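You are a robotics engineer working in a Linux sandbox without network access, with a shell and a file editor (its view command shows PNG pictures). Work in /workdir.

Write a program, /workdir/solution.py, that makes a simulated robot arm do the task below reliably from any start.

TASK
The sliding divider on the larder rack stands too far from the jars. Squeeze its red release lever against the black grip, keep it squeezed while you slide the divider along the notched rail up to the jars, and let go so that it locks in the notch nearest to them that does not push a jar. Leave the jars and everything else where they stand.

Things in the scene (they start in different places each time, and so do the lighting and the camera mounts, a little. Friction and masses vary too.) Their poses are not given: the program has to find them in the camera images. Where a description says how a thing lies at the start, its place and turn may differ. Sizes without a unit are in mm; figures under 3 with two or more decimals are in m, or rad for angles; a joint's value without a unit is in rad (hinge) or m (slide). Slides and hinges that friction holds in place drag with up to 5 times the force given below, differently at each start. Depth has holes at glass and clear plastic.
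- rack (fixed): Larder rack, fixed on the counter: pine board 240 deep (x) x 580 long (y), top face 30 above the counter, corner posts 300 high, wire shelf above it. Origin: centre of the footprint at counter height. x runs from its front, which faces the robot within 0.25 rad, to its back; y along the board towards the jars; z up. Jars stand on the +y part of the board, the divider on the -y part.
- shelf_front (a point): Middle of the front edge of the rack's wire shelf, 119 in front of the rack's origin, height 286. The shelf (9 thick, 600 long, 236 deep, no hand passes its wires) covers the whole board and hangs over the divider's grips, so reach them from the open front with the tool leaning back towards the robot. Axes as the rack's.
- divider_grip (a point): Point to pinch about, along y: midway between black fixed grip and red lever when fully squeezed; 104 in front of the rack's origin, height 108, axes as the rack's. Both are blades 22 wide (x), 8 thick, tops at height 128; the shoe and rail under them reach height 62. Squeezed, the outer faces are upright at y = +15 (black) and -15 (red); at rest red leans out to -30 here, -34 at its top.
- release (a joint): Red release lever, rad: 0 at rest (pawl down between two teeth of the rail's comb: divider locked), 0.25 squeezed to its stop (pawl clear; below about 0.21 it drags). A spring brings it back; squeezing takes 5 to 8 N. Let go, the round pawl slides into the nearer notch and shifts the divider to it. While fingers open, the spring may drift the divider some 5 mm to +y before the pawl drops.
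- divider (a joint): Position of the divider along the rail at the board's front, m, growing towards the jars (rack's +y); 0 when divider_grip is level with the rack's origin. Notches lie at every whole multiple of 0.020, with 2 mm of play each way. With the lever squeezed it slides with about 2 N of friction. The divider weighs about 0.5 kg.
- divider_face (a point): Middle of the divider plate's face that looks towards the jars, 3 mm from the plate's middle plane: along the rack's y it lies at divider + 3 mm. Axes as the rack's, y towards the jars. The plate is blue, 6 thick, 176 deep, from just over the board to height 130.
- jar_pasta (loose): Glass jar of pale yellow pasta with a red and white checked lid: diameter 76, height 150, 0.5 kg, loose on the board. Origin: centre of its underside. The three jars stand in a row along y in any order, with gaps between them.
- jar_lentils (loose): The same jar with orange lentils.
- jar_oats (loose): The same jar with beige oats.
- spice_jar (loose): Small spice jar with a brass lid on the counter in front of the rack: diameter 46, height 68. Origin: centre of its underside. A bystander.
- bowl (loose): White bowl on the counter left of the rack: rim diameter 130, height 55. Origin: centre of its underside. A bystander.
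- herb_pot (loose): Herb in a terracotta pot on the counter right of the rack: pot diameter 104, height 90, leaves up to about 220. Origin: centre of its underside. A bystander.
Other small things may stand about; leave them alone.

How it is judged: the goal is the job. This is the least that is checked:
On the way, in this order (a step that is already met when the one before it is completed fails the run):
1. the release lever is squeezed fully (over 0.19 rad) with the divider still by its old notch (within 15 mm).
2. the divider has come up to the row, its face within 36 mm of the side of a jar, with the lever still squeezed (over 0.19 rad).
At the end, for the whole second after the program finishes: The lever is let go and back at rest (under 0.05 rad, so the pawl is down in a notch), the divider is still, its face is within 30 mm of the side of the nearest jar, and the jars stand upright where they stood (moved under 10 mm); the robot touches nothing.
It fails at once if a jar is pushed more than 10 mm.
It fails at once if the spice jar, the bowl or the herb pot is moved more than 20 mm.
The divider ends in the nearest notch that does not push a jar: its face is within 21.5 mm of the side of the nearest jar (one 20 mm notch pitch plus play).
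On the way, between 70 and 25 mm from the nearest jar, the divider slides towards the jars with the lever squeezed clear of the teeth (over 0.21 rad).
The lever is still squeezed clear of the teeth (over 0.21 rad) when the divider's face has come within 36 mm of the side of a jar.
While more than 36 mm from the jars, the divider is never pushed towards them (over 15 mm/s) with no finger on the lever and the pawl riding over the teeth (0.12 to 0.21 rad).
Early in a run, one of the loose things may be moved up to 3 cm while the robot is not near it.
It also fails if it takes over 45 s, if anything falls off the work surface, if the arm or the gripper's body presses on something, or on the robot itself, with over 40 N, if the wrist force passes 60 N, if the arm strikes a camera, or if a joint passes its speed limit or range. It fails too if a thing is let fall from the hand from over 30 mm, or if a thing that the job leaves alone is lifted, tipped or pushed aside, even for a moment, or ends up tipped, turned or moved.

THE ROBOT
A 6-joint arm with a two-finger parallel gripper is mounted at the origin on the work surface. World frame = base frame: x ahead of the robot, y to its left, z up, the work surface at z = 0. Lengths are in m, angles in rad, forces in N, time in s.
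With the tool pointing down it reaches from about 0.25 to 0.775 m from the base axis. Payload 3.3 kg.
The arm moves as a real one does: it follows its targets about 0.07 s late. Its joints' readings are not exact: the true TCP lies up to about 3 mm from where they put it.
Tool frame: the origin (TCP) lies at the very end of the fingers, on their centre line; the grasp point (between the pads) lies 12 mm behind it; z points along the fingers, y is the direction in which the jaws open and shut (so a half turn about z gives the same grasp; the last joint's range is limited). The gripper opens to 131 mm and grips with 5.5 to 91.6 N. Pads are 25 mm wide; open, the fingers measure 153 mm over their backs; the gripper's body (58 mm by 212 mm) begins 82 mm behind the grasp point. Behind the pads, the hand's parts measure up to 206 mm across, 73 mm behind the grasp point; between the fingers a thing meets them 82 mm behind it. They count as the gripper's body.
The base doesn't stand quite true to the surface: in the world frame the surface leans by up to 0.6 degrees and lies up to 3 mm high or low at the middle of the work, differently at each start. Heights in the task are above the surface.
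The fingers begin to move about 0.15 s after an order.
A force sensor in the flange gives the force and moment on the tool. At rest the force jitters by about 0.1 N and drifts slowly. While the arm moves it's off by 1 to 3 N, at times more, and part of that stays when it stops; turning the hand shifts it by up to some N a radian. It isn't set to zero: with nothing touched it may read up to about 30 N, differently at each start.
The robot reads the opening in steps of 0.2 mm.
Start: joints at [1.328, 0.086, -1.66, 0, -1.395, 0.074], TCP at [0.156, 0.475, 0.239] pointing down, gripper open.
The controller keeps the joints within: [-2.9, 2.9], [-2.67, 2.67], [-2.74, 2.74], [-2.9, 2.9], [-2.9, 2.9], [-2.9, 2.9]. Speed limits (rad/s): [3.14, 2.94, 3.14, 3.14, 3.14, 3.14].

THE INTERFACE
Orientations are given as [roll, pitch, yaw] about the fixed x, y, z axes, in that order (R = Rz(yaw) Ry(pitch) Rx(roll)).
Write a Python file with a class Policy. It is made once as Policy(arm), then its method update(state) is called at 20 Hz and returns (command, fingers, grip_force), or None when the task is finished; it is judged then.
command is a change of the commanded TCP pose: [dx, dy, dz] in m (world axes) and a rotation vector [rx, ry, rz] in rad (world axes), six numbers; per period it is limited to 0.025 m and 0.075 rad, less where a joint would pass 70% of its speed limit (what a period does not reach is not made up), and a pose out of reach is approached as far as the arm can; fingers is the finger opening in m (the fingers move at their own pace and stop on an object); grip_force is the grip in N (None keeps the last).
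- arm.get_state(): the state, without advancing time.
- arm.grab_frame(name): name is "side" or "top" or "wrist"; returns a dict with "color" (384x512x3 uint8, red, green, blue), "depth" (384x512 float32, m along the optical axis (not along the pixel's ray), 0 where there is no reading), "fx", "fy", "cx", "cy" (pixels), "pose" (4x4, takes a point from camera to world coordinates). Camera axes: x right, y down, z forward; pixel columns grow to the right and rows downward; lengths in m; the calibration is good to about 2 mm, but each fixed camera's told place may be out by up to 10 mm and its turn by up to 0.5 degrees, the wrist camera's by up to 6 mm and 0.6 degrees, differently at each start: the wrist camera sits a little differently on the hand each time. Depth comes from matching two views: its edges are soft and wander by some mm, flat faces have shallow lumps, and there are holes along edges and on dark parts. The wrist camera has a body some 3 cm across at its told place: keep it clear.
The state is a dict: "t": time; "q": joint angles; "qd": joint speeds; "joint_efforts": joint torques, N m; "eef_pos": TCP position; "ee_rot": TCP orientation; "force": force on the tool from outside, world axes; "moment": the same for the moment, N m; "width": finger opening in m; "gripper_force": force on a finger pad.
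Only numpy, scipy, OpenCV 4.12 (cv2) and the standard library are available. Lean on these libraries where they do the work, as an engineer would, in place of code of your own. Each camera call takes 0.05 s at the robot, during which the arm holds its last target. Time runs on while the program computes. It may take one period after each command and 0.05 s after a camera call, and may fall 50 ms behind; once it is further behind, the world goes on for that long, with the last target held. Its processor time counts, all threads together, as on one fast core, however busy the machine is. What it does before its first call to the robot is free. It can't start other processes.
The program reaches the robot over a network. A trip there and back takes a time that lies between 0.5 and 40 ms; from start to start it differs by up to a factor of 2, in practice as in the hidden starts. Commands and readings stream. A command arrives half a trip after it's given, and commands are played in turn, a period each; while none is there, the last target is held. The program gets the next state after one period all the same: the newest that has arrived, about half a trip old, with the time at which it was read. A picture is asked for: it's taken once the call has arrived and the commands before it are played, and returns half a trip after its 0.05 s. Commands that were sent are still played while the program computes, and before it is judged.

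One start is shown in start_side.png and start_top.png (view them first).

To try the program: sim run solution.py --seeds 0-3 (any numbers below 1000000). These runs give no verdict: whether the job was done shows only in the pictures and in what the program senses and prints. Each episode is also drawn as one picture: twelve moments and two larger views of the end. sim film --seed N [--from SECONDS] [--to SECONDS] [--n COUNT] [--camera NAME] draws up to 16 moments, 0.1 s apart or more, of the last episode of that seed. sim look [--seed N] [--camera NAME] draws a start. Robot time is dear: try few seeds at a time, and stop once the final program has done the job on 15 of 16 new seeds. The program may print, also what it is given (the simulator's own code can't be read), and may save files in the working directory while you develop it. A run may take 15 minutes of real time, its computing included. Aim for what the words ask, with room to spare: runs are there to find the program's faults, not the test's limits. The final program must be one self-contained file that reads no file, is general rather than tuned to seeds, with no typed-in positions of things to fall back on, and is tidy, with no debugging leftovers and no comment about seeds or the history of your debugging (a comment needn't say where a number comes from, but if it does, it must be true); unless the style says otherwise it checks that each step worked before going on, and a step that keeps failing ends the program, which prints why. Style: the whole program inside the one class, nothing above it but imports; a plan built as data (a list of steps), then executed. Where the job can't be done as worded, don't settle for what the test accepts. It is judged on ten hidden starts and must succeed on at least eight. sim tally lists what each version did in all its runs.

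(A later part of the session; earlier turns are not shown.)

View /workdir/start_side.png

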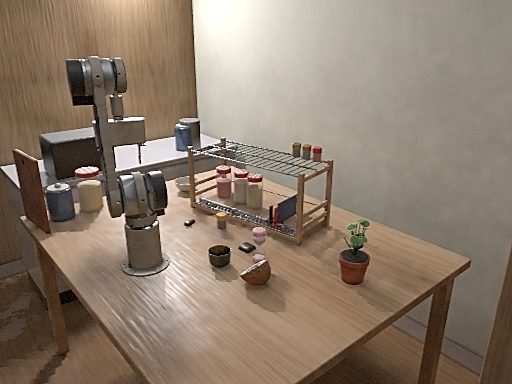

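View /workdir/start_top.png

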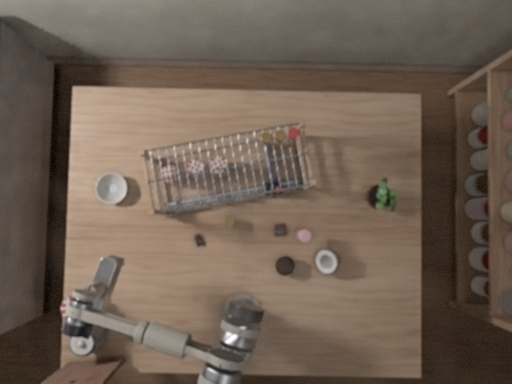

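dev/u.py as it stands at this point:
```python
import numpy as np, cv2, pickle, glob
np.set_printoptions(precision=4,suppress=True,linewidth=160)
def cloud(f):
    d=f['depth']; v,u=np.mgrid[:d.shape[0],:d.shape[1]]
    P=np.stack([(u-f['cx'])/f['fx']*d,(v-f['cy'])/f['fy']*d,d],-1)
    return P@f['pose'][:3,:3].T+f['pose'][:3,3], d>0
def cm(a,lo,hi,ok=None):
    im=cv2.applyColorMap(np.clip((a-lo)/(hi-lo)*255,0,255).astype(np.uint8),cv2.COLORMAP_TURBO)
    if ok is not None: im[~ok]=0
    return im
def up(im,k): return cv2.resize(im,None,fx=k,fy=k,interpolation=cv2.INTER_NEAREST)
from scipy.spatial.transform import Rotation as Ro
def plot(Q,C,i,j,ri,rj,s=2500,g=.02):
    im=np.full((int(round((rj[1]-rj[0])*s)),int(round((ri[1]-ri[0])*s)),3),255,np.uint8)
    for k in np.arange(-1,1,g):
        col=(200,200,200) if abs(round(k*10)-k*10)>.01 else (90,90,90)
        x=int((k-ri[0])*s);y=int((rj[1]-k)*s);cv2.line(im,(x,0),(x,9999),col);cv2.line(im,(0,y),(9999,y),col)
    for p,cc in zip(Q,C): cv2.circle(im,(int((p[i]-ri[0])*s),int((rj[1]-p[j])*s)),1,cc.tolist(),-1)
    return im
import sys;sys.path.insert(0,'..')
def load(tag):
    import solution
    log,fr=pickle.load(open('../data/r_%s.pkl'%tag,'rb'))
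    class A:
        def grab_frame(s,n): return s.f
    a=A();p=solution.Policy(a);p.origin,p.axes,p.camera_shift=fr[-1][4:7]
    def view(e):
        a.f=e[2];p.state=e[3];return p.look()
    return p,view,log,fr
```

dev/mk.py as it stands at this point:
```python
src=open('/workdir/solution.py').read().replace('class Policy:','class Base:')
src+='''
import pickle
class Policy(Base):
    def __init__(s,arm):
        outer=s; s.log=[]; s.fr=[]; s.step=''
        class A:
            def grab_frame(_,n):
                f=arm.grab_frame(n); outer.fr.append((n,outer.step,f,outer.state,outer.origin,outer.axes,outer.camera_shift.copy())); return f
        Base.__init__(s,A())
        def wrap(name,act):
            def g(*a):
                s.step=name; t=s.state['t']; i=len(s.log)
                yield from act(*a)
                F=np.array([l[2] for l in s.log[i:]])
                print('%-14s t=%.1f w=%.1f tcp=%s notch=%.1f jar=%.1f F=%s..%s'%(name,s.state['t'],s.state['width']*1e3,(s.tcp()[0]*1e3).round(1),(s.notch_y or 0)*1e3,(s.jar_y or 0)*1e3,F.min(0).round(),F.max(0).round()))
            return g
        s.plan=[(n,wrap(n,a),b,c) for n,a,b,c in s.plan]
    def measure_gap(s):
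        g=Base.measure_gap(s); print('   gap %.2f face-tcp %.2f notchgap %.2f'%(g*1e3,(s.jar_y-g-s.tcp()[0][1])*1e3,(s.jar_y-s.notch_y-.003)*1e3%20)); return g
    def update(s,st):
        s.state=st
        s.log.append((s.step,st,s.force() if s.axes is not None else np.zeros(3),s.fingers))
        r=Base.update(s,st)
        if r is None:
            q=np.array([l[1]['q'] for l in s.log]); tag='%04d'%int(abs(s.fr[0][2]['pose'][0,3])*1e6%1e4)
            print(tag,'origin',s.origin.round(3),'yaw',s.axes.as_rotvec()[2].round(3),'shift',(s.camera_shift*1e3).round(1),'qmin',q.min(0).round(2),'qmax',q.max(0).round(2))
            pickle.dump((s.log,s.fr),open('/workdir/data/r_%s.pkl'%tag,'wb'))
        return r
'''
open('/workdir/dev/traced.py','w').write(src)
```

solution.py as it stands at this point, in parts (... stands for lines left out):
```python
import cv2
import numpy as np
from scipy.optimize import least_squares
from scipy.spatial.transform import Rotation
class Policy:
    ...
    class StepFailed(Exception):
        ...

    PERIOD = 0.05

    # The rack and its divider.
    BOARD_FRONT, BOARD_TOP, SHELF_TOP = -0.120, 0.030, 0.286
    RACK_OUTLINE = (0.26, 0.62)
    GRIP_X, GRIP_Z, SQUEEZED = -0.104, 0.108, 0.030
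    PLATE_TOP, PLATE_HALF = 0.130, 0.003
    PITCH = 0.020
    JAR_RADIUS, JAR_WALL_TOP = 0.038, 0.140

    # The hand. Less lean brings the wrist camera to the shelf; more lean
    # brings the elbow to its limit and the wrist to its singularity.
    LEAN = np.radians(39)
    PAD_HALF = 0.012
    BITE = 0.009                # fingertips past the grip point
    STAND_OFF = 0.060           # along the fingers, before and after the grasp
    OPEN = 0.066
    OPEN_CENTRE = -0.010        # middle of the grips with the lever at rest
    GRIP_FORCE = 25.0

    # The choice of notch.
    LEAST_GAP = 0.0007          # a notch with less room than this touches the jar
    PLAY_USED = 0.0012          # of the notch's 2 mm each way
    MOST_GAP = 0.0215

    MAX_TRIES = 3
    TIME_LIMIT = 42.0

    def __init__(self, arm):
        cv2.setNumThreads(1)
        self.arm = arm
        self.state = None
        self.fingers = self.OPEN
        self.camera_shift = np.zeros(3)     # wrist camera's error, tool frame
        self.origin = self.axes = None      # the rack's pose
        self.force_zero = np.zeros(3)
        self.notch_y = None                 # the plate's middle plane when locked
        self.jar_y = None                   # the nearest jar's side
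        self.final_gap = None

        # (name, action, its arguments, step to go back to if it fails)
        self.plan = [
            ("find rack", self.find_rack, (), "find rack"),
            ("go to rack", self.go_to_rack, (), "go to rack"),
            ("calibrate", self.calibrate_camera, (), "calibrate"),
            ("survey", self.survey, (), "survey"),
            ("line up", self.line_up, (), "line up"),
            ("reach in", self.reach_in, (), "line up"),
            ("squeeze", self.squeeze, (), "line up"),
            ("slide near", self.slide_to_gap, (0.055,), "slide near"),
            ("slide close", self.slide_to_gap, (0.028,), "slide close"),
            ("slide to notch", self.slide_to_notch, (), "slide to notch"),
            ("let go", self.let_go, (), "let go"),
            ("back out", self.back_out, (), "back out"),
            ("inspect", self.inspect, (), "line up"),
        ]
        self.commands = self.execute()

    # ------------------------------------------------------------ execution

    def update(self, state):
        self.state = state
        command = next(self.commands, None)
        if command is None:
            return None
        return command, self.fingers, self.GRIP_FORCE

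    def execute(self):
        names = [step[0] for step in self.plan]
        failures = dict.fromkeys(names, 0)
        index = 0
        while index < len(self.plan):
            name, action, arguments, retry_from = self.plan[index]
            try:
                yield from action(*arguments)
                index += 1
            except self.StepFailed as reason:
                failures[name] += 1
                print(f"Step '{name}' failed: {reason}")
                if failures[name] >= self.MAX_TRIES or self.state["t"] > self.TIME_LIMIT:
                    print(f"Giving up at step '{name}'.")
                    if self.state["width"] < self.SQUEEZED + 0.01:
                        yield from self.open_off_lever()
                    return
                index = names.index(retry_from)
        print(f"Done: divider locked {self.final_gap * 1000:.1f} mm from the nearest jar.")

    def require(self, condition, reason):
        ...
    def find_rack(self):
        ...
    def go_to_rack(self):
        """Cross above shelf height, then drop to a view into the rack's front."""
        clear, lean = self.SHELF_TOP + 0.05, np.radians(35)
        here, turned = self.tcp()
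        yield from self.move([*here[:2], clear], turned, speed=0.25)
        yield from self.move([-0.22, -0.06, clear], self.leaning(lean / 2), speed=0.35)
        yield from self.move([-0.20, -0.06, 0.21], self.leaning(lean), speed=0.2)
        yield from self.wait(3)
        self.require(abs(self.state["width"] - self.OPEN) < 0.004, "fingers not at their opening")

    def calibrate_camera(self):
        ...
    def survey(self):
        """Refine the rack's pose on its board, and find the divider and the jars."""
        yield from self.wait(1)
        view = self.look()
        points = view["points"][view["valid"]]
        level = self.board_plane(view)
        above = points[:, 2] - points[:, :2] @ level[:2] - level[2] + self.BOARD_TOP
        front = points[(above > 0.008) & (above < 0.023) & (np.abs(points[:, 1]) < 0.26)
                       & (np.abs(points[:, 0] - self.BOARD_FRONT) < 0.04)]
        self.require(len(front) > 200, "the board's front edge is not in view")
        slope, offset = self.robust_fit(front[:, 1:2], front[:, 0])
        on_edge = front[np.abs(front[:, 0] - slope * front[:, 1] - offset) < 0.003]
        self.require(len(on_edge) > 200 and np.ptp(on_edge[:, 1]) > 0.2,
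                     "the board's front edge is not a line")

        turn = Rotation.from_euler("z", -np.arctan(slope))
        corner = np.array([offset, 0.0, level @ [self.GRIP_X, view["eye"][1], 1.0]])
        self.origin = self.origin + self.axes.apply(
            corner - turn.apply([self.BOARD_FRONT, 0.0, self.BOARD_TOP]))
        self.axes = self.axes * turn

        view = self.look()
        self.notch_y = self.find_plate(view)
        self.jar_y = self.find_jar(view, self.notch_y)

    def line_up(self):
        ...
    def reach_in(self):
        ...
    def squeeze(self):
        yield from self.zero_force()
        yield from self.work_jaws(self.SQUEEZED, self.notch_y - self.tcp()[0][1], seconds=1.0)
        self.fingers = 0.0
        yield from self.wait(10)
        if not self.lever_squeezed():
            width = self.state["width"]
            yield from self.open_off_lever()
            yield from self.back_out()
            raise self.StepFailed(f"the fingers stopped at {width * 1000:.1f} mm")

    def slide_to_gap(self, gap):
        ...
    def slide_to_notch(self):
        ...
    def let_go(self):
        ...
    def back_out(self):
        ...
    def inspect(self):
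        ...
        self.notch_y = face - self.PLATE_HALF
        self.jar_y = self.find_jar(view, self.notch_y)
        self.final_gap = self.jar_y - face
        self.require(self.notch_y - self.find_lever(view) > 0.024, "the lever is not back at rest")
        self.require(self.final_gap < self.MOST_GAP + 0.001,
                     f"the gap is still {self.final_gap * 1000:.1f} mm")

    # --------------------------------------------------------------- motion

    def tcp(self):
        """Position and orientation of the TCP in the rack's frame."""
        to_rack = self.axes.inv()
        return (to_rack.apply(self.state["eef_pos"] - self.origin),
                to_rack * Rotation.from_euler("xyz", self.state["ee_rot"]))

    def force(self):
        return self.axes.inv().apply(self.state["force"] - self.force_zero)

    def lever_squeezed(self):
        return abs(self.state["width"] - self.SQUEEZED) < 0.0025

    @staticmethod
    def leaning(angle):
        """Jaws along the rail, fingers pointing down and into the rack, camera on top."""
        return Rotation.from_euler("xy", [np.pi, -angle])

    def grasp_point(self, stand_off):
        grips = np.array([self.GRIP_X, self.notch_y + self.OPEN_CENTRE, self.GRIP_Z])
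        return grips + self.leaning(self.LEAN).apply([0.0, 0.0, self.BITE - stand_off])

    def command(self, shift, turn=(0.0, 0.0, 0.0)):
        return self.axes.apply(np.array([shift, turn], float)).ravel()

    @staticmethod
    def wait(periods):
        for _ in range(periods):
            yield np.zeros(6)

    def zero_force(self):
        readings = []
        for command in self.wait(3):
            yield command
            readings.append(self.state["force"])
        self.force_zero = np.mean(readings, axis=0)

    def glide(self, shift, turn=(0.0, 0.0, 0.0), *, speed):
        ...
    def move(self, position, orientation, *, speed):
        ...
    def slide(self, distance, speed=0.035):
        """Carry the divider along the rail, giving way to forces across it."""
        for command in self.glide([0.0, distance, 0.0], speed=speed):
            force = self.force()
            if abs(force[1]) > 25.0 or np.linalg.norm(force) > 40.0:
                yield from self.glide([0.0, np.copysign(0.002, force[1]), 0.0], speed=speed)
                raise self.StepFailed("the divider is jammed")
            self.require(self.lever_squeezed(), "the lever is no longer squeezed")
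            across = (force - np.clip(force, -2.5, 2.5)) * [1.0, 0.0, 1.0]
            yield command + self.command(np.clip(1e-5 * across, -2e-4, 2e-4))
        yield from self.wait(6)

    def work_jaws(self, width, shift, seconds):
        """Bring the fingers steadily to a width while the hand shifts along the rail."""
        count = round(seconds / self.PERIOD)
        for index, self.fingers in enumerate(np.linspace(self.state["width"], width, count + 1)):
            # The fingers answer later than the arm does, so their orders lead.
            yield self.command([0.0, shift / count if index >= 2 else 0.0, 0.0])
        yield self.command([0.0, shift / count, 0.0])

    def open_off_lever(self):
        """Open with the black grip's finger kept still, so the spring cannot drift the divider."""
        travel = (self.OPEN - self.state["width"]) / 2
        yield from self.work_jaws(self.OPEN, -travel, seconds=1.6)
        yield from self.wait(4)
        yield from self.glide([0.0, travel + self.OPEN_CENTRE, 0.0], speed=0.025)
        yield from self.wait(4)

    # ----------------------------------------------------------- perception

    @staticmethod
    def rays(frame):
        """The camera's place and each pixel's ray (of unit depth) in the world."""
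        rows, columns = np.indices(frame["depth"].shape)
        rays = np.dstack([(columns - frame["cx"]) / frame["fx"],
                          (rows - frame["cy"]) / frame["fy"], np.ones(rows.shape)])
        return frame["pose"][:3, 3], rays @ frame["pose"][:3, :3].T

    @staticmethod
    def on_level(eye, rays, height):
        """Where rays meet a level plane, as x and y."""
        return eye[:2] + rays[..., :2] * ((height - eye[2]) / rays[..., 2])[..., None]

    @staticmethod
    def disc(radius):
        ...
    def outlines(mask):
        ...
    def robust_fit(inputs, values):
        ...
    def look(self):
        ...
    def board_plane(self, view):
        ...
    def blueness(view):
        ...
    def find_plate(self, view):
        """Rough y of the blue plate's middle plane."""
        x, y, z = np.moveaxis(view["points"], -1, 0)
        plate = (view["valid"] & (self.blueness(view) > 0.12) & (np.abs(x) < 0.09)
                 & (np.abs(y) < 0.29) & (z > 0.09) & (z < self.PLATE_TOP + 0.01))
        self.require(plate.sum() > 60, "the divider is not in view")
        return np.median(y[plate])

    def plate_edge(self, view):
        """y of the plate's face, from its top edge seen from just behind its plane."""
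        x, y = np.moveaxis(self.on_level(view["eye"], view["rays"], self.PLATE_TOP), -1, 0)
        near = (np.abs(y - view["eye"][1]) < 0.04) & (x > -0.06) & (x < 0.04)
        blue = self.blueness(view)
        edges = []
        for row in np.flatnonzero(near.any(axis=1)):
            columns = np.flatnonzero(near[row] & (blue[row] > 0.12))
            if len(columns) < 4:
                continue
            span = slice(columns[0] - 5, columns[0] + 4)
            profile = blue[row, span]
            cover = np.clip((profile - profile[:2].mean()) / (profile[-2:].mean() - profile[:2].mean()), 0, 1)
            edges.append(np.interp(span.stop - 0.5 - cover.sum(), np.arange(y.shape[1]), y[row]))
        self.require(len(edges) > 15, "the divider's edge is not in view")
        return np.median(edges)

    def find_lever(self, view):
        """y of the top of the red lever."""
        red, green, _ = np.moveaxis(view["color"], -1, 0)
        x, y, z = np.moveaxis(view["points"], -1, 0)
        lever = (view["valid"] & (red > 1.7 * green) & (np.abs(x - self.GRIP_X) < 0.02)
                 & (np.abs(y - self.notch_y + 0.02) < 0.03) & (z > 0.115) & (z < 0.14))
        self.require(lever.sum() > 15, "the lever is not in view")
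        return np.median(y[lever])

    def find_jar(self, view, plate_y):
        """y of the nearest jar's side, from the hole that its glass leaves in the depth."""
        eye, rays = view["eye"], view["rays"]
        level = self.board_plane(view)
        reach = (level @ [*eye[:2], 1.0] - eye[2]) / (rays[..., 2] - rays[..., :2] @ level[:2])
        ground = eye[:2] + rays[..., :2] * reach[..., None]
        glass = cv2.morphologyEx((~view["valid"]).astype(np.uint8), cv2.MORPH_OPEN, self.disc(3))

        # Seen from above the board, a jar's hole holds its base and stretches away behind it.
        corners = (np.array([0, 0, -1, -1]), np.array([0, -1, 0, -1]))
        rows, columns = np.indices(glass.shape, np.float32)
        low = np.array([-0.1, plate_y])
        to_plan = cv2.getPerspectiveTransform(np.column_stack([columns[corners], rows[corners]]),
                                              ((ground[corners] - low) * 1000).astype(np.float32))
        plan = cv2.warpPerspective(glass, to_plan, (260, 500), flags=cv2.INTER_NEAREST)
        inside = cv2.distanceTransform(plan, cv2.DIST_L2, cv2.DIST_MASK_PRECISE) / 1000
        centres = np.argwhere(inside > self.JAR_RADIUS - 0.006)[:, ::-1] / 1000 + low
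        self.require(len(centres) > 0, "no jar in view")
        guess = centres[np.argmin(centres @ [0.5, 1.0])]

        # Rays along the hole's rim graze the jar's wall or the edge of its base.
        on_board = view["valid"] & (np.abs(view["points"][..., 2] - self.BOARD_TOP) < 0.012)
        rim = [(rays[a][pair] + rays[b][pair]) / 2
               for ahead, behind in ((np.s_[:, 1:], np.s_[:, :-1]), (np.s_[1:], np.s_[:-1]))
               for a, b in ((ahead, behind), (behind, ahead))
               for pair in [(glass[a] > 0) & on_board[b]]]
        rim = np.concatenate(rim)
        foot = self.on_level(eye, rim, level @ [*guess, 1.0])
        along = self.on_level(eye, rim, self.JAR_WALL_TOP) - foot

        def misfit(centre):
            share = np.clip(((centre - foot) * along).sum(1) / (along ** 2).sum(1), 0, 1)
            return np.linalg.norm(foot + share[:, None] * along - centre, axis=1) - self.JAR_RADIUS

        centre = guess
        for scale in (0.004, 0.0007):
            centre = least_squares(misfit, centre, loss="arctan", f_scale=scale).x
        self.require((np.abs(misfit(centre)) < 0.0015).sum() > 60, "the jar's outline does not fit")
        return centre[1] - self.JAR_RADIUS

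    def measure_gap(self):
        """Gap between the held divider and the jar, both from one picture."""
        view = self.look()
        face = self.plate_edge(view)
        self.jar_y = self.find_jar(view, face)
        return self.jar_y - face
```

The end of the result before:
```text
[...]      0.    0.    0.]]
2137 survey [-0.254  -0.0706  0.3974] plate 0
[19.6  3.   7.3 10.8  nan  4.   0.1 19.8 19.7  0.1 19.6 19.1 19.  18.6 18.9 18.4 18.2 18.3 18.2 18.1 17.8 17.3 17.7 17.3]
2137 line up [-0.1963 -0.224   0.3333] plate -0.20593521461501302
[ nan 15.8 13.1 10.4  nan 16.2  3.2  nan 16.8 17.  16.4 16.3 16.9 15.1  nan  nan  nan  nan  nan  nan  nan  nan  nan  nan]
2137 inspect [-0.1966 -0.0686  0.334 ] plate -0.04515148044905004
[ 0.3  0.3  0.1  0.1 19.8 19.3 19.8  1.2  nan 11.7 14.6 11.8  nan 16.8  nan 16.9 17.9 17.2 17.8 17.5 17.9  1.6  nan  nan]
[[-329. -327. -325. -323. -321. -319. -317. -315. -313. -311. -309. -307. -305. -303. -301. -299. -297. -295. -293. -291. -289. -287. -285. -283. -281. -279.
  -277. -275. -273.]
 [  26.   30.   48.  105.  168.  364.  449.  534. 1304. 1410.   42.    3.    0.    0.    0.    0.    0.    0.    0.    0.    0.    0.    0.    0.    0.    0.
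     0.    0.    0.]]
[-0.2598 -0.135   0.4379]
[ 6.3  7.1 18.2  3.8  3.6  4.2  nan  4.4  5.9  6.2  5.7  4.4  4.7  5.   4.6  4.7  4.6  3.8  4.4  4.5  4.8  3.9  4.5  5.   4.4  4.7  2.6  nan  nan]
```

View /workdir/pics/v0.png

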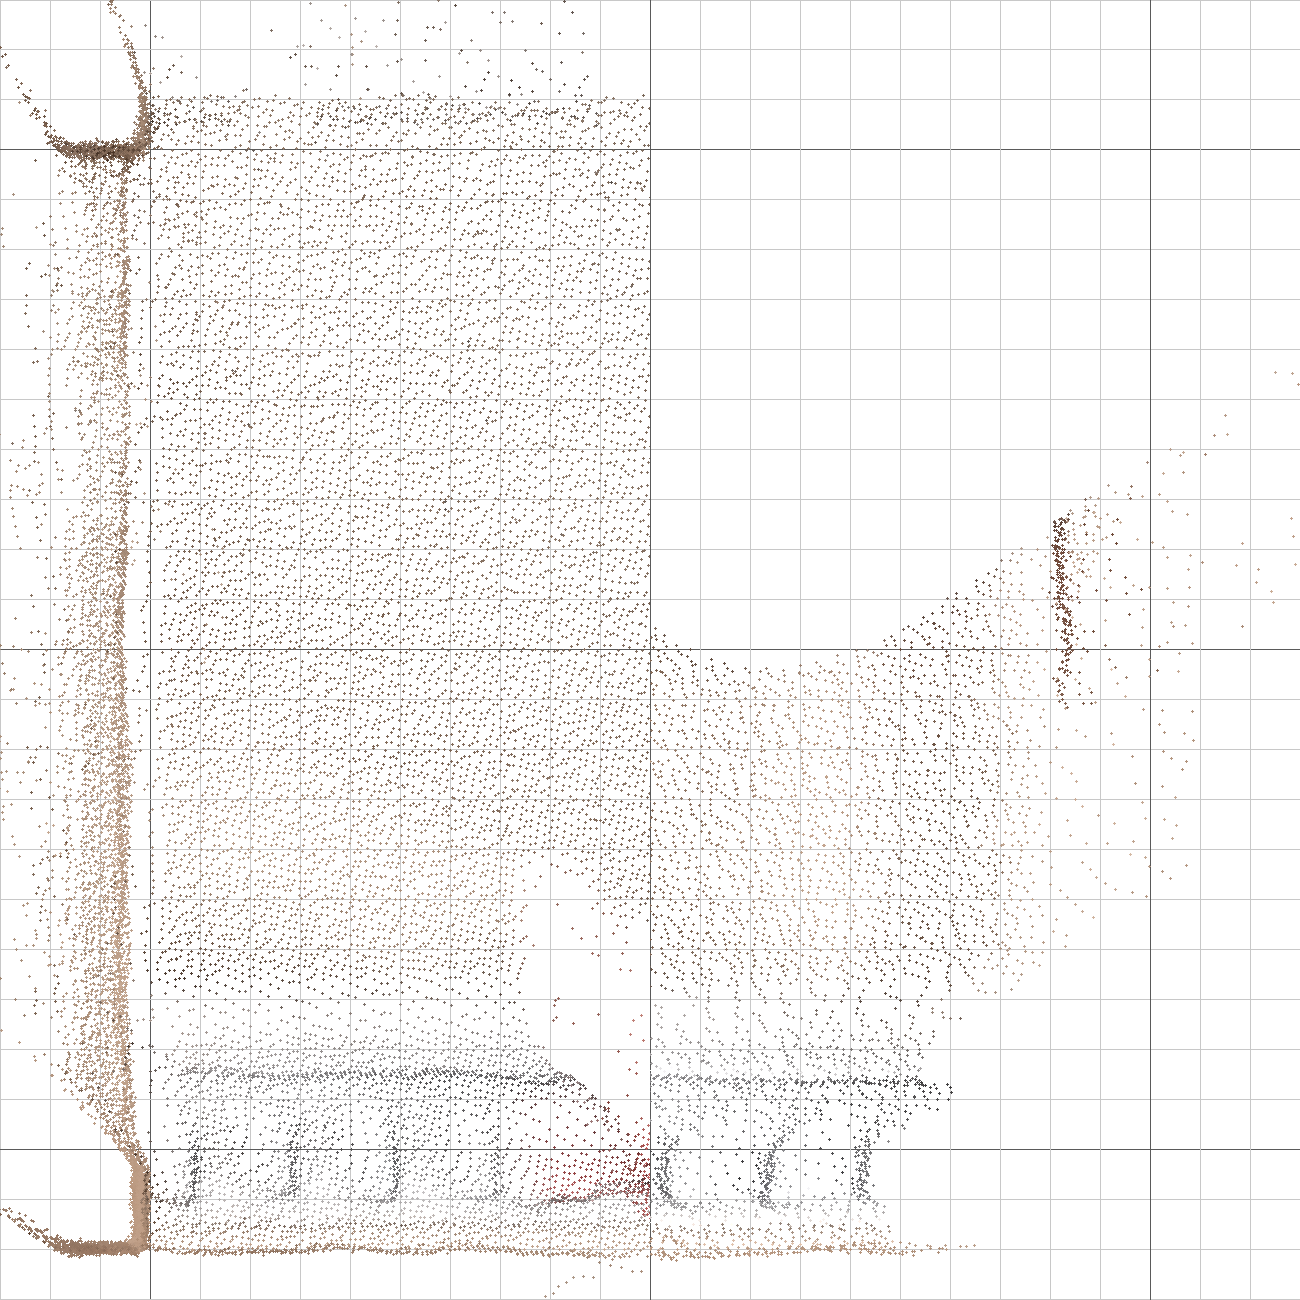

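```bash
cd /workdir/dev; cat > r.py <<'E'
from u import *
import solution, scipy.optimize as so
for tag in sys.argv[1:]:
    p,view,log,fr=load(tag)
    for st in ('survey','slide near','slide close','slide to notch','inspect'):
        e=[x for x in fr if x[1]==st][-1];v=view(e);out=[]
        calls=[]
        def ls(f,x0,**k):
            r=so.least_squares(f,x0,**k);calls.append((f,r.x));return r
        solution.least_squares=ls
        y0=p.find_plate(v) if st=='survey' else p.plate_edge(v)
        j=p.find_jar(v,y0);f,c=calls[-1]
        r=so.least_squares(lambda q:f(q[:2])-q[2],[*c,0],loss='arctan',f_scale=.0007).x
        s='%s %s jar %.2f x %.1f dR %.2f side(free) %.2f inl %d/%d'%(tag,st,j*1e3,c[0]*1e3,r[2]*1e3,(r[1]-.038-r[2])*1e3,(abs(f(c))<.0015).sum(),len(f(c)))
        if st!='survey':
            w={k:(a[:,::-1] if a.ndim>1 else a) for k,a in v.items()}
            s+=' width %.2f eye-face %.1f'%((y0-p.plate_edge(w))*1e3,(v['eye'][1]-y0)*1e3)
        print(s)
ims=[]
for tag in sys.argv[1:]:
    p,view,log,fr=load(tag);f=[x for x in fr if x[1]=='slide to notch'][-1][2];c=f['color'][:220,170:270,::-1].copy();a=cv2.resize(c,None,fx=5,fy=5,interpolation=cv2.INTER_CUBIC);b=a.copy()
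    cv2.drawContours(b,cv2.findContours(up((f['depth'][:220,170:270]==0).astype(np.uint8),5),cv2.RETR_EXTERNAL,cv2.CHAIN_APPROX_NONE)[0],-1,(0,255,0),1);ims+=[a,b]
cv2.imwrite('../pics/v0.png',np.hstack(ims))
E
python3 r.py 7450 2137
```

View /workdir/pics/v0.png

```text
7450 survey jar -43.89 x 36.7 dR 0.17 side(free) -44.07 inl 227/515
7450 slide near jar -45.05 x 36.4 dR 0.39 side(free) -45.36 inl 349/452 width 7.98 eye-face -10.0
7450 slide close jar -45.17 x 36.7 dR 0.37 side(free) -45.50 inl 336/544 width 8.07 eye-face -10.5
7450 slide to notch jar -45.21 x 36.8 dR 0.42 side(free) -45.59 inl 323/552 width 8.14 eye-face -10.6
7450 inspect jar -44.57 x 36.7 dR 0.22 side(free) -44.78 inl 278/516 width 8.42 eye-face -19.4
2137 survey jar -27.16 x 15.6 dR 0.26 side(free) -27.36 inl 267/755
2137 slide near jar -27.80 x 16.0 dR 0.59 side(free) -28.12 inl 283/479 width 7.54 eye-face -15.2
2137 slide close jar -27.79 x 16.0 dR 0.59 side(free) -28.12 inl 283/479 width 7.55 eye-face -15.2
2137 slide to notch jar -27.83 x 16.0 dR 0.61 side(free) -28.13 inl 288/488 width 7.54 eye-face -15.0
2137 inspect jar -27.64 x 15.8 dR 0.49 side(free) -27.87 inl 242/607 width 7.92 eye-face -25.0
```

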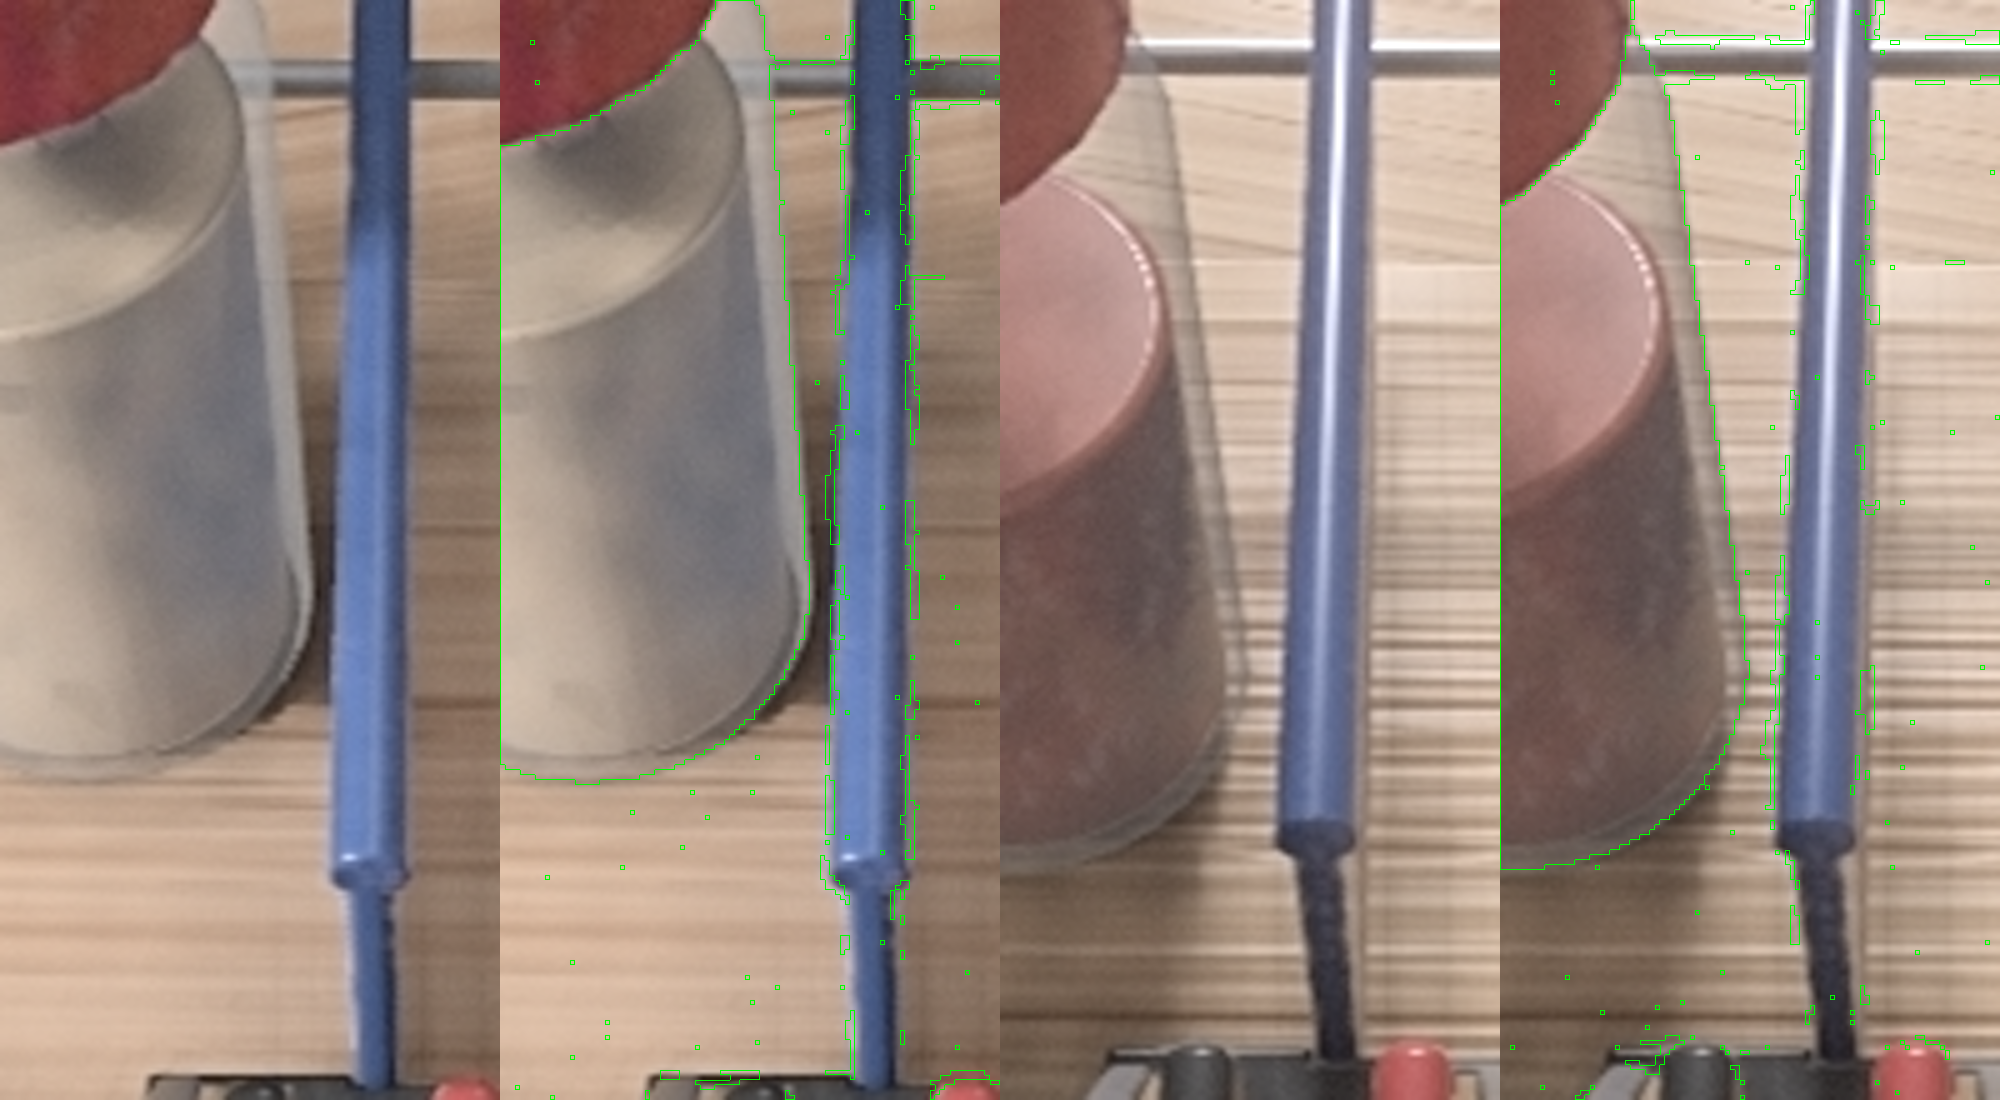

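```bash
cd /workdir; python3 - <<'E'
s=open('solution.py').read()
def rep(a,b):
    global s
    assert s.count(a)==1,(s.count(a),a); s=s.replace(a,b)
def between(a,b,new):
    global s
    i=s.index(a); j=s.index(b,i); s=s[:i]+new+s[j:]
rep('''    PLATE_TOP, PLATE_HALF = 0.130, 0.003
    PITCH = 0.020
''','''    PLATE_HALF = 0.003
    BEAD_Z, BEAD_RADIUS = 0.127, 0.004      # round bead along the plate's top
    PITCH = 0.020
    TOOTH_OFFSET = -0.0027                  # from the plate, mid-notch, to a tooth
''')
rep("GRIP_FORCE = 25.0","GRIP_FORCE = 20.0")
rep("    OPEN = 0.066\n","    OPEN = 0.066\n    LEVER_FREE = 0.053          # opening at which the lever is at rest\n")
between("    LEAST_GAP =","    def __init__",'''    LEAST_GAP = 0.001           # with less room than this the plate's bead meets the jar
    PLAY_USED = 0.0015          # of the notch's 2 mm each way
    MOST_GAP = 0.0215

    MAX_TRIES = 3
    LAST_RETRY = 27.0           # a later one would not end in time

''')
between("        self.notch_y = None","        self.final_gap = None",'''        self.plate_y = None                 # the plate's middle plane
        self.jar_y = None                   # the nearest jar's side
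        self.notch_y = None                 # where a notch puts the plate
        self.gauged_jar_y = None            # the jar's side in the notch's picture
''')
between('            ("line up", self.line_up','        ]\n        self.commands','''            ("gauge notches", self.gauge_notches, (), "gauge notches"),
            ("line up", self.line_up, (), "line up"),
            ("reach in", self.reach_in, (), "line up"),
            ("squeeze", self.squeeze, (), "line up"),
            ("slide near", self.slide_to_gap, (0.055,), "slide near"),
            ("slide close", self.slide_to_gap, (0.028,), "slide close"),
            ("slide to notch", self.slide_to_notch, (), "slide to notch"),
            ("let go", self.let_go, (), "let go"),
            ("back out", self.back_out, (), "back out"),
            ("inspect", self.inspect, (), "gauge notches"),
''')
rep('self.state["t"] > self.TIME_LIMIT','self.state["t"] > self.LAST_RETRY')
rep('''                        yield from self.open_off_lever()
                    return''','''                        yield from self.open_off_lever()
                        yield from self.withdraw()
                    return''')
rep('''        clear, lean = self.SHELF_TOP + 0.05, np.radians(35)
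''','''        clear = self.SHELF_TOP + 0.05
''')
rep("self.leaning(lean / 2), speed=0.35","self.leaning(self.LEAN / 2), speed=0.35")
rep("self.move([-0.20, -0.06, 0.21], self.leaning(lean), speed=0.2)","self.move(self.view_point(-0.06), self.leaning(self.LEAN), speed=0.2)")
between("        self.notch_y = self.find_plate(view)","    # --------------------------------------------------------------- motion",'''        self.plate_y = self.find_plate(view)
        self.jar_y = self.find_jar(view)

    def gauge_notches(self):
        """See the jar's side and the comb in one picture, from straight in front.

        The divider's own place is no guide to the notches: it has play, and
        its pawl may start perched on a tooth.
        """
        yield from self.move(self.view_point(self.jar_y), self.leaning(self.LEAN), speed=0.08)
        yield from self.wait(3)
        view = self.look()
        self.gauged_jar_y = self.jar_y = self.find_jar(view)
        self.notch_y = self.find_tooth(view) - self.TOOTH_OFFSET

    def line_up(self):
        """Stand off from the grips with the open fingers in line with them."""
        for speed in (0.12, 0.05):
            yield from self.move(self.grasp_point(self.STAND_OFF), self.leaning(self.LEAN), speed=speed)
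            yield from self.wait(2)
            self.plate_y = self.sight_plate(self.look())
        self.require(np.linalg.norm(self.tcp()[0] - self.grasp_point(self.STAND_OFF)) < 0.005,
                     "the hand did not get in front of the grips")

    def reach_in(self):
        yield from self.zero_force()
        start = self.tcp()[0]
        for command in self.glide(self.grasp_point(0.0) - start, speed=0.05):
            if np.linalg.norm(self.force()) > 10.0:
                yield from self.move(start, self.leaning(self.LEAN), speed=0.06)
                raise self.StepFailed("the hand met something on its way in")
            yield command
        yield from self.wait(5)
        self.plate_y = self.sight_plate(self.look())

    def squeeze(self):
        """Close while centring the hand, so the lever moves and the black grip does not."""
        yield from self.zero_force()
        count = 20
        shift = self.plate_y - self.tcp()[0][1]
        for self.fingers in np.linspace(self.OPEN, self.SQUEEZED, count):
            yield self.command([0.0, shift / count, 0.0])
        self.fingers = 0.0
        yield from self.wait(10)
        if not self.lever_squeezed():
            width = self.state["width"]
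            yield from self.open_off_lever()
            yield from self.withdraw()
            raise self.StepFailed(f"the fingers stopped at {width * 1000:.1f} mm")

    def slide_to_gap(self, gap):
        """Slide up to a gap from the jar as last seen, and look at the jar again."""
        yield from self.slide(max(0.0, self.jar_y - gap - self.PLATE_HALF - self.tcp()[0][1]))
        self.measure_gap()

    def slide_to_notch(self):
        """Stop in the last notch before the jar, using its play to keep a margin."""
        yield from self.wait(1)
        gap = self.measure_gap()
        # Jar and comb in one picture are the better measure, unless the jar has moved since.
        moved = abs(self.jar_y - self.gauged_jar_y) > 0.0025
        room = (self.jar_y if moved else self.gauged_jar_y) - self.notch_y - self.PLATE_HALF
        notch_gap = (room - self.LEAST_GAP) % self.PITCH + self.LEAST_GAP
        goal = notch_gap + np.interp(notch_gap, [0.003, 0.006, 0.016, 0.019],
                                     [self.PLAY_USED, 0.0, 0.0, -self.PLAY_USED])
        # The first stroke stops short, so that no overshoot can reach the jar.
        yield from self.slide(max(0.0, gap - goal - 0.002), speed=0.02)
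        gap = self.measure_gap()
        for _ in range(3):
            if abs(gap - goal) < 0.0004:
                break
            yield from self.slide(gap - goal, speed=0.005)
            gap = self.measure_gap()
        self.require(abs(gap - goal) < 0.0015, "the divider did not stop at its notch")

    def let_go(self):
        yield from self.open_off_lever()
        self.require(self.state["width"] > self.OPEN - 0.004, "the fingers did not open")

    def back_out(self):
        yield from self.withdraw()
        self.require(self.tcp()[0][2] > self.GRIP_Z + 0.03, "the hand is not clear of the grips")

    def inspect(self):
        """Check that the lever is back at rest and the divider is by the jar."""
        yield from self.wait(3)
        view = self.look()
        self.final_gap = self.measure_gap(view)
        self.require(self.plate_y - self.find_lever(view) > 0.026, "the lever is not back at rest")
        self.require(self.final_gap < self.MOST_GAP, f"the gap is still {self.final_gap * 1000:.1f} mm")

''')
rep('''    def grasp_point(self, stand_off):
        grips = np.array([self.GRIP_X, self.notch_y +''','''    @staticmethod
    def view_point(y):
        """Where the camera sees the rail over the fingertips and the jars under the shelf."""
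        return np.array([-0.19, y, 0.195])

    def grasp_point(self, stand_off):
        grips = np.array([self.GRIP_X, self.plate_y +''')
rep('''            across = (force - np.clip(force, -2.5, 2.5)) * [1.0, 0.0, 1.0]
            yield command + self.command(np.clip(1e-5 * across, -2e-4, 2e-4))''','''            across = (force - np.clip(force, -3.0, 3.0)) * [1.0, 0.0, 1.0]
            yield command + self.command(3e-6 * across)''')
between("    def work_jaws","    # ----------------------------------------------------------- perception",'''    def open_off_lever(self):
        """Open with the black grip's finger kept still, so the spring cannot drift the divider."""
        def finger_y():
            return self.tcp()[0][1] + self.state["width"] / 2

        held = finger_y()
        widths, stride = np.linspace(self.state["width"], self.LEVER_FREE, 30, retstep=True)
        for self.fingers in widths:
            yield self.command([0.0, -stride / 2 + 0.2 * (held - finger_y()), 0.0])
        yield from self.wait(4)
        self.fingers = self.OPEN
        yield from self.wait(8)

    def withdraw(self):
        away = self.leaning(self.LEAN).apply([0.0, 0.0, -self.STAND_OFF])
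        yield from self.glide(away, speed=0.06)
        yield from self.wait(4)

''')
rep("(z > 0.09) & (z < self.PLATE_TOP + 0.01))","(np.abs(z - self.BEAD_Z) < 0.012))")
rep("(self.blueness(view) > 0.12)","(self.blueness(view) > 0.08)")
rep("plate.sum() > 60","plate.sum() > 40")
rep("(blue[row] > 0.12)","(blue[row] > 0.08)")
rep('''    def plate_edge(self, view):
        """y of the plate's face, from its top edge seen from just behind its plane."""''','''    def sight_plate(self, view):
        """y of the plate's middle plane, from its bead's edge seen from nearly in that plane."""''')
rep('view["rays"], self.PLATE_TOP)','view["rays"], self.BEAD_Z)')
rep("        return np.median(edges)\n",'''        return np.median(edges) - self.BEAD_RADIUS

    def find_tooth(self, view):
        """y of the comb's tooth nearest the camera, fitted to the teeth around it."""
        x, y, z = view["points"][view["valid"]].T
        eye_y = view["eye"][1]
        comb = ((np.abs(x - self.GRIP_X) < 0.006) & (z > self.BOARD_TOP) & (z < 0.056)
                & (np.abs(y - eye_y) < 0.15) & ((y > self.plate_y + 0.04) | (y < self.plate_y - 0.075)))
        self.require(comb.sum() > 300, "the comb is not in view")
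        y, z = y[comb] - eye_y, z[comb]
        weight = np.clip(z - np.percentile(z, 95) + 0.006, 0.0, 0.006)
        wave = np.average(np.exp(2j * np.pi * y / self.PITCH), weights=weight)
        self.require(abs(wave) > 0.4, "the comb's teeth are not distinct")
        rough = np.angle(wave) / (2 * np.pi) * self.PITCH

        # Teeth seen aslant seem nearer than they are, so the spacing is fitted too.
        number = np.round((y - rough) / self.PITCH)
        teeth = np.array([n for n in np.unique(number) if weight[number == n].sum() > 0.03])
        self.require(len(teeth) >= 4, "too few teeth are in view")
        errors = np.array([np.average(y[number == n], weights=weight[number == n]) - n * self.PITCH
                           for n in teeth])
        return eye_y + self.robust_fit(teeth[:, None], errors)[1]
''')
rep("np.abs(y - self.notch_y + 0.02)","np.abs(y - self.plate_y + 0.02)")
rep("def find_jar(self, view, plate_y):","def find_jar(self, view):")
rep("np.array([-0.1, plate_y])","np.array([-0.1, self.plate_y])")
s=s[:s.index("    def measure_gap")]+'''    def measure_gap(self, view=None):
        """Gap between the divider's face and the jar, both from one picture."""
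        view = view or self.look()
        self.plate_y = self.sight_plate(view)
        self.jar_y = self.find_jar(view)
        return self.jar_y - self.plate_y - self.PLATE_HALF
'''
open('solution.py','w').write(s)
m=open('dev/mk.py').read()
m=m.replace("notch=%.1f jar","plate=%.1f jar").replace("(s.notch_y or 0)*1e3","(s.plate_y or 0)*1e3")
i=m.index("    def measure_gap");j=m.index("    def update")
m=m[:i]+'''    def measure_gap(s,v=None):
        g=Base.measure_gap(s,v); print('   gap %.2f plate-tcp %.2f notchgap %.2f jar-gauged %.2f'%(g*1e3,(s.plate_y-s.tcp()[0][1])*1e3,(s.gauged_jar_y-s.notch_y-.003)*1e3%20,(s.jar_y-s.gauged_jar_y)*1e3)); return g
    def find_lever(s,v):
        l=Base.find_lever(s,v); print('   lever %.1f'%((s.plate_y-l)*1e3)); return l
    def audit(s):
        yield from s.move(s.view_point(s.plate_y-.002),s.leaning(s.LEAN),speed=.1)
        yield from s.wait(4)
        v=s.look(); g=Base.measure_gap(s,v); t=s.find_tooth(v)
        print('   AUDIT gap %.2f off-notch %.2f'%(g*1e3,((s.plate_y-t+s.TOOTH_OFFSET)*1e3+10)%20-10))
    def push(s):
        yield from s.line_up(); yield from s.reach_in(); yield from s.zero_force()
        n=0
        while s.force()[1]<14 and n<120:
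            n+=1; yield s.command([0,-.00015,0])
        print('   pushed',n,s.force().round(1))
        yield from s.glide([0,.005,0],speed=.02); yield from s.withdraw()
'''+m[j:]
m=m.replace("        s.plan=[(n,wrap","        s.plan+=[(n,getattr(s,n),(),n) for n in EXTRA]\n        s.plan=[(n,wrap").replace("import pickle\n","import pickle\nEXTRA=@@\n").replace("write(src)","write(src.replace('@@',repr(__import__('sys').argv[1:])))")
open('dev/mk.py','w').write(m)
E
python3 dev/mk.py audit push audit; sim run dev/traced.py --seeds 1-3
```

```text
seed 1: ran (34.13 s)
  peaks (forces smoothed over 0.04 s; joint_speed as a share of its limit): {'wrist_N': 16.07, 'joint_speed': 0.44}
  printed:
    find rack      t=0.1 w=131.2 tcp=[-285.3  398.   238.1] plate=0.0 jar=0.0 F=[0. 0. 0.]..[0. 0. 0.]
    go to rack     t=3.9 w=66.1 tcp=[-188.9  -59.2  195.1] plate=0.0 jar=0.0 F=[-7. -7. -8.]..[ 0. -4.  2.]
    calibrate      t=3.9 w=66.1 tcp=[-188.9  -59.2  195.1] plate=0.0 jar=0.0 F=[-6. -5. -6.]..[-6. -5. -6.]
    survey         t=4.0 w=66.1 tcp=[-196.9  -58.6  192.6] plate=-202.3 jar=-27.3 F=[-6. -5. -6.]..[-6. -5. -6.]
    gauge notches  t=4.9 w=66.1 tcp=[-189.3  -26.4  196.2] plate=-202.3 jar=-27.2 F=[-7. -7. -6.]..[-5. -5. -4.]
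    line up        t=7.6 w=66.1 tcp=[-134.4 -217.5  149.9] plate=-206.6 jar=-27.2 F=[-8. -7. -6.]..[-5. -4. -3.]
    reach in       t=9.3 w=66.1 tcp=[ -99.  -216.1   99.9] plate=-207.0 jar=-27.2 F=[-6. -6. -5.]..[1. 1. 1.]
    squeeze        t=11.0 w=29.6 tcp=[ -98.8 -207.   100.3] plate=-207.0 jar=-27.2 F=[-4. -2. -1.]..[1. 5. 3.]
       gap 55.03 plate-tcp -0.55 notchgap 7.50 jar-gauged -0.51
    slide near     t=14.8 w=29.6 tcp=[-98.3 -85.2 100.6] plate=-85.8 jar=-27.8 F=[-3. -5. -5.]..[7. 2. 3.]
       gap 27.96 plate-tcp -0.52 notchgap 7.50 jar-gauged -0.75
    slide close    t=16.0 w=29.6 tcp=[-98.2 -58.4 100.7] plate=-59.0 jar=-28.0 F=[ 0. -5. -2.]..[ 6. -3.  3.]
       gap 27.99 plate-tcp -0.52 notchgap 7.50 jar-gauged -0.73
       gap 9.93 plate-tcp -0.53 notchgap 7.50 jar-gauged -0.51
       gap 7.67 plate-tcp -0.53 notchgap 7.50 jar-gauged -0.43
    slide to notch t=18.3 w=29.6 tcp=[-98.2 -37.8 100.7] plate=-38.3 jar=-27.7 F=[-2. -4. -1.]..[ 5. -3.  8.]
    let go         t=20.4 w=65.9 tcp=[-97.9 -51.8 100.9] plate=-38.3 jar=-27.7 F=[-4. -4. -7.]..[10.  5. 11.]
    back out       t=21.6 w=66.1 tcp=[-135.7  -52.   148. ] plate=-38.3 jar=-27.7 F=[-1. -1. -2.]..[1. 1. 0.]
       gap 9.05 plate-tcp 12.03 notchgap 7.50 jar-gauged -0.34
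       lever 28.3
    inspect        t=21.8 w=66.1 tcp=[-135.8  -51.7  147.7] plate=-39.6 jar=-27.6 F=[ 0.  0. -0.]..[0. 0. 0.]
       AUDIT gap 8.44 off-notch -0.68
    audit          t=23.0 w=66.1 tcp=[-190.7  -41.   193.4] plate=-38.8 jar=-27.4 F=[-1. -0. -2.]..[1. 1. 1.]
       pushed 73 [-3.8 14.   3.7]
    push           t=31.6 w=66.1 tcp=[-135.8  -55.6  148.2] plate=-40.2 jar=-27.4 F=[-9. -1. -1.]..[ 2. 15.  4.]
       AUDIT gap 9.93 off-notch -2.35
    audit          t=32.8 w=66.1 tcp=[-190.5  -41.5  193.6] plate=-40.2 jar=-27.3 F=[-1.  0. -1.]..[1. 2. 1.]
    Done: divider locked 9.0 mm from the nearest jar.
    2137 origin [0.527 0.15  0.002] yaw 0.224 shift [2.5 4.2 0. ] qmin [-0.45 -1.07 -2.65 -0.27 -1.6  -1.2 ] qmax [ 1.33  0.09 -1.47  0.78 -0.28  0.36]
seed 2: ran (33.27 s, 0.05 s of it while the program computed)
  peaks (forces smoothed over 0.04 s; joint_speed as a share of its limit): {'wrist_N': 19.28, 'joint_speed': 0.42}
  printed:
    find rack      t=0.1 w=131.2 tcp=[-573.4  397.2  238.1] plate=0.0 jar=0.0 F=[0. 0. 0.]..[0. 0. 0.]
    go to rack     t=4.5 w=66.1 tcp=[-189.4  -59.9  194.2] plate=0.0 jar=0.0 F=[ -4.  -5. -14.]..[ 1. -1. -6.]
    calibrate      t=4.6 w=66.1 tcp=[-189.3  -59.7  194.5] plate=0.0 jar=0.0 F=[-1. -3. -9.]..[-1. -3. -9.]
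    survey         t=4.7 w=66.1 tcp=[-183.8  -59.6  196.5] plate=-143.5 jar=-18.2 F=[-1. -3. -9.]..[-1. -3. -9.]
    gauge notches  t=5.7 w=66.1 tcp=[-189.3  -16.6  197. ] plate=-143.5 jar=-18.3 F=[ -2.  -5. -12.]..[-1. -2. -9.]
    line up        t=8.0 w=66.1 tcp=[-133.9 -154.9  150.6] plate=-145.9 jar=-18.3 F=[ -3.  -5. -11.]..[-0. -2. -8.]
    reach in       t=9.7 w=66.1 tcp=[ -98.8 -156.   100.2] plate=-145.9 jar=-18.3 F=[ -2.  -4. -10.]..[1. 0. 1.]
    squeeze        t=11.4 w=29.6 tcp=[ -97.6 -145.2  101.8] plate=-145.9 jar=-18.3 F=[-0. -5. -2.]..[4. 3. 5.]
       gap 56.54 plate-tcp -0.11 notchgap 2.05 jar-gauged 0.87
    slide near     t=13.7 w=29.6 tcp=[-98.2 -76.8 102.4] plate=-77.0 jar=-17.4 F=[ -5.  -5. -11.]..[11.  3. 13.]
       gap 27.51 plate-tcp -0.04 notchgap 2.05 jar-gauged 0.55
    slide close    t=14.9 w=29.6 tcp=[-98.4 -48.2 102.5] plate=-48.2 jar=-17.7 F=[-10.  -4. -16.]..[13. -2. 10.]
       gap 27.53 plate-tcp -0.05 notchgap 2.05 jar-gauged 0.55
       gap 5.57 plate-tcp -0.35 notchgap 2.05 jar-gauged 0.58
       gap 3.76 plate-tcp -0.49 notchgap 2.05 jar-gauged 0.52
    slide to notch t=17.3 w=29.6 tcp=[-98.8 -24.  102.6] plate=-24.5 jar=-17.8 F=[-8. -4.  3.]..[10. -3.  9.]
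    let go         t=19.4 w=65.9 tcp=[-98.9 -36.4 100.8] plate=-24.5 jar=-17.8 F=[-6. -4. -1.]..[ 8.  9. 11.]
    back out       t=20.6 w=66.1 tcp=[-135.7  -36.   148.9] plate=-24.5 jar=-17.8 F=[-0. -0. -2.]..[ 1.  2. -0.]
       gap 5.21 plate-tcp 9.85 notchgap 2.05 jar-gauged 0.31
       lever 27.9
    inspect        t=20.8 w=66.1 tcp=[-135.9  -36.   148.8] plate=-26.2 jar=-18.0 F=[ 1.  0. -1.]..[ 1.  1. -1.]
       AUDIT gap 5.04 off-notch -2.93
    audit          t=22.0 w=66.1 tcp=[-190.4  -27.6  194.5] plate=-26.2 jar=-18.2 F=[-0. -0. -2.]..[2. 2. 0.]
       pushed 74 [ 2.7 14.6 -6.6]
    push           t=30.7 w=66.1 tcp=[-135.8  -42.1  148.3] plate=-26.1 jar=-18.2 F=[-2. -1. -7.]..[ 3. 15.  1.]
       AUDIT gap 5.05 off-notch -2.75
    audit          t=31.9 w=66.1 tcp=[-190.4  -27.5  194.6] plate=-26.3 jar=-18.2 F=[-0. -1. -1.]..[1. 1. 1.]
    Done: divider locked 5.2 mm from the nearest jar.
    5834 origin [ 0.626 -0.034 -0.002] yaw -0.215 shift [ 4.3 -0.6  0. ] qmin [-0.28 -0.66 -2.54 -0.92 -1.6  -0.24] qmax [ 1.33  0.09 -1.47  0.19 -0.19  1.14]
seed 3: ran (33.72 s, 0.05 s of it while the program computed)
  peaks (forces smoothed over 0.04 s; joint_speed as a share of its limit): {'wrist_N': 14.93, 'joint_speed': 0.55}
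  printed:
    find rack      t=0.1 w=131.2 tcp=[-378.   523.5  238.1] plate=0.0 jar=0.0 F=[0. 0. 0.]..[0. 0. 0.]
    go to rack     t=4.1 w=66.1 tcp=[-188.4  -59.3  194.6] plate=0.0 jar=0.0 F=[ 2. -3. -4.]..[5. 3. 5.]
    calibrate      t=4.2 w=66.1 tcp=[-188.3  -59.4  194.8] plate=0.0 jar=0.0 F=[ 3. -1.  1.]..[ 3. -1.  1.]
    survey         t=4.3 w=66.1 tcp=[-190.2  -59.4  194.9] plate=-127.1 jar=-0.9 F=[ 3. -1.  1.]..[ 3. -1.  1.]
    gauge notches  t=5.5 w=66.1 tcp=[-189.4   -1.8  197.4] plate=-127.1 jar=-0.6 F=[ 2. -3. -0.]..[ 4. -1.  2.]
    line up        t=7.8 w=66.1 tcp=[-134.8 -142.3  150.9] plate=-130.2 jar=-0.6 F=[ 1. -2. -0.]..[ 4. -0.  2.]
    reach in       t=9.5 w=66.1 tcp=[ -98.8 -139.2   99.4] plate=-130.6 jar=-0.6 F=[-1. -2. -0.]..[3. 1. 1.]
    squeeze        t=11.2 w=29.6 tcp=[ -98.6 -131.   100. ] plate=-130.6 jar=-0.6 F=[-7. -6. -3.]..[ 2. 10.  9.]
       gap 55.35 plate-tcp -0.22 notchgap 18.04 jar-gauged -0.99
    slide near     t=13.6 w=29.6 tcp=[-98.4 -59.7 100.3] plate=-59.9 jar=-1.6 F=[ -5. -10.  -5.]..[3. 2. 6.]
       gap 28.05 plate-tcp -0.27 notchgap 18.04 jar-gauged -0.69
    slide close    t=14.8 w=29.6 tcp=[-98.4 -32.1 100.4] plate=-32.3 jar=-1.3 F=[ -5. -11.  -2.]..[ 2. -9.  3.]
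       gap 28.06 plate-tcp -0.29 notchgap 18.04 jar-gauged -0.68
       gap 18.96 plate-tcp -0.26 notchgap 18.04 jar-gauged -0.73
       gap 17.19 plate-tcp -0.27 notchgap 18.04 jar-gauged -0.74
    slide to notch t=16.5 w=29.6 tcp=[-98.3 -21.3 100.4] plate=-21.5 jar=-1.3 F=[ -4. -10.  -1.]..[ 2. -9.  4.]
    let go         t=18.7 w=65.9 tcp=[-98.9 -33.6  99.6] plate=-21.5 jar=-1.3 F=[ -3. -11.  -4.]..[ 7. 10.  7.]
    back out       t=19.9 w=66.1 tcp=[-136.1  -33.8  147.4] plate=-21.5 jar=-1.3 F=[ 1. -1. -1.]..[2. 1. 1.]
       gap 16.96 plate-tcp 12.66 notchgap 18.04 jar-gauged -0.54
       lever 27.9
    inspect        t=20.1 w=66.1 tcp=[-136.2  -33.8  147.2] plate=-21.1 jar=-1.1 F=[1. 1. 0.]..[1. 1. 0.]
       AUDIT gap 16.82 off-notch 1.26
    audit          t=21.3 w=66.1 tcp=[-190.4  -23.   194. ] plate=-20.7 jar=-0.8 F=[-1. -1. -2.]..[2. 1. 1.]
       pushed 100 [ 5.4 14.1  0.8]
    push           t=31.2 w=66.1 tcp=[-135.7  -41.2  148.5] plate=-21.7 jar=-0.8 F=[-3. -2. -2.]..[ 5. 14.  2.]
       AUDIT gap 21.12 off-notch -3.07
    audit          t=32.4 w=66.1 tcp=[-190.4  -24.1  194.1] plate=-25.0 jar=-0.9 F=[ 0. -2. -2.]..[2. 0. 0.]
    Done: divider locked 17.0 mm from the nearest jar.
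    1076 origin [ 0.554 -0.034  0.   ] yaw 0.039 shift [-0.3 -0.1  0. ] qmin [-0.65 -0.97 -2.6  -0.09 -1.6  -1.24] qmax [ 1.33  0.09 -1.47  0.8  -0.33  0.24]
seed 1 drawn, picture: /workdir/pics/film_10_1.png
seed 2 drawn, picture: /workdir/pics/film_10_2.png
seed 3 drawn, picture: /workdir/pics/film_10_3.png
3 run
```

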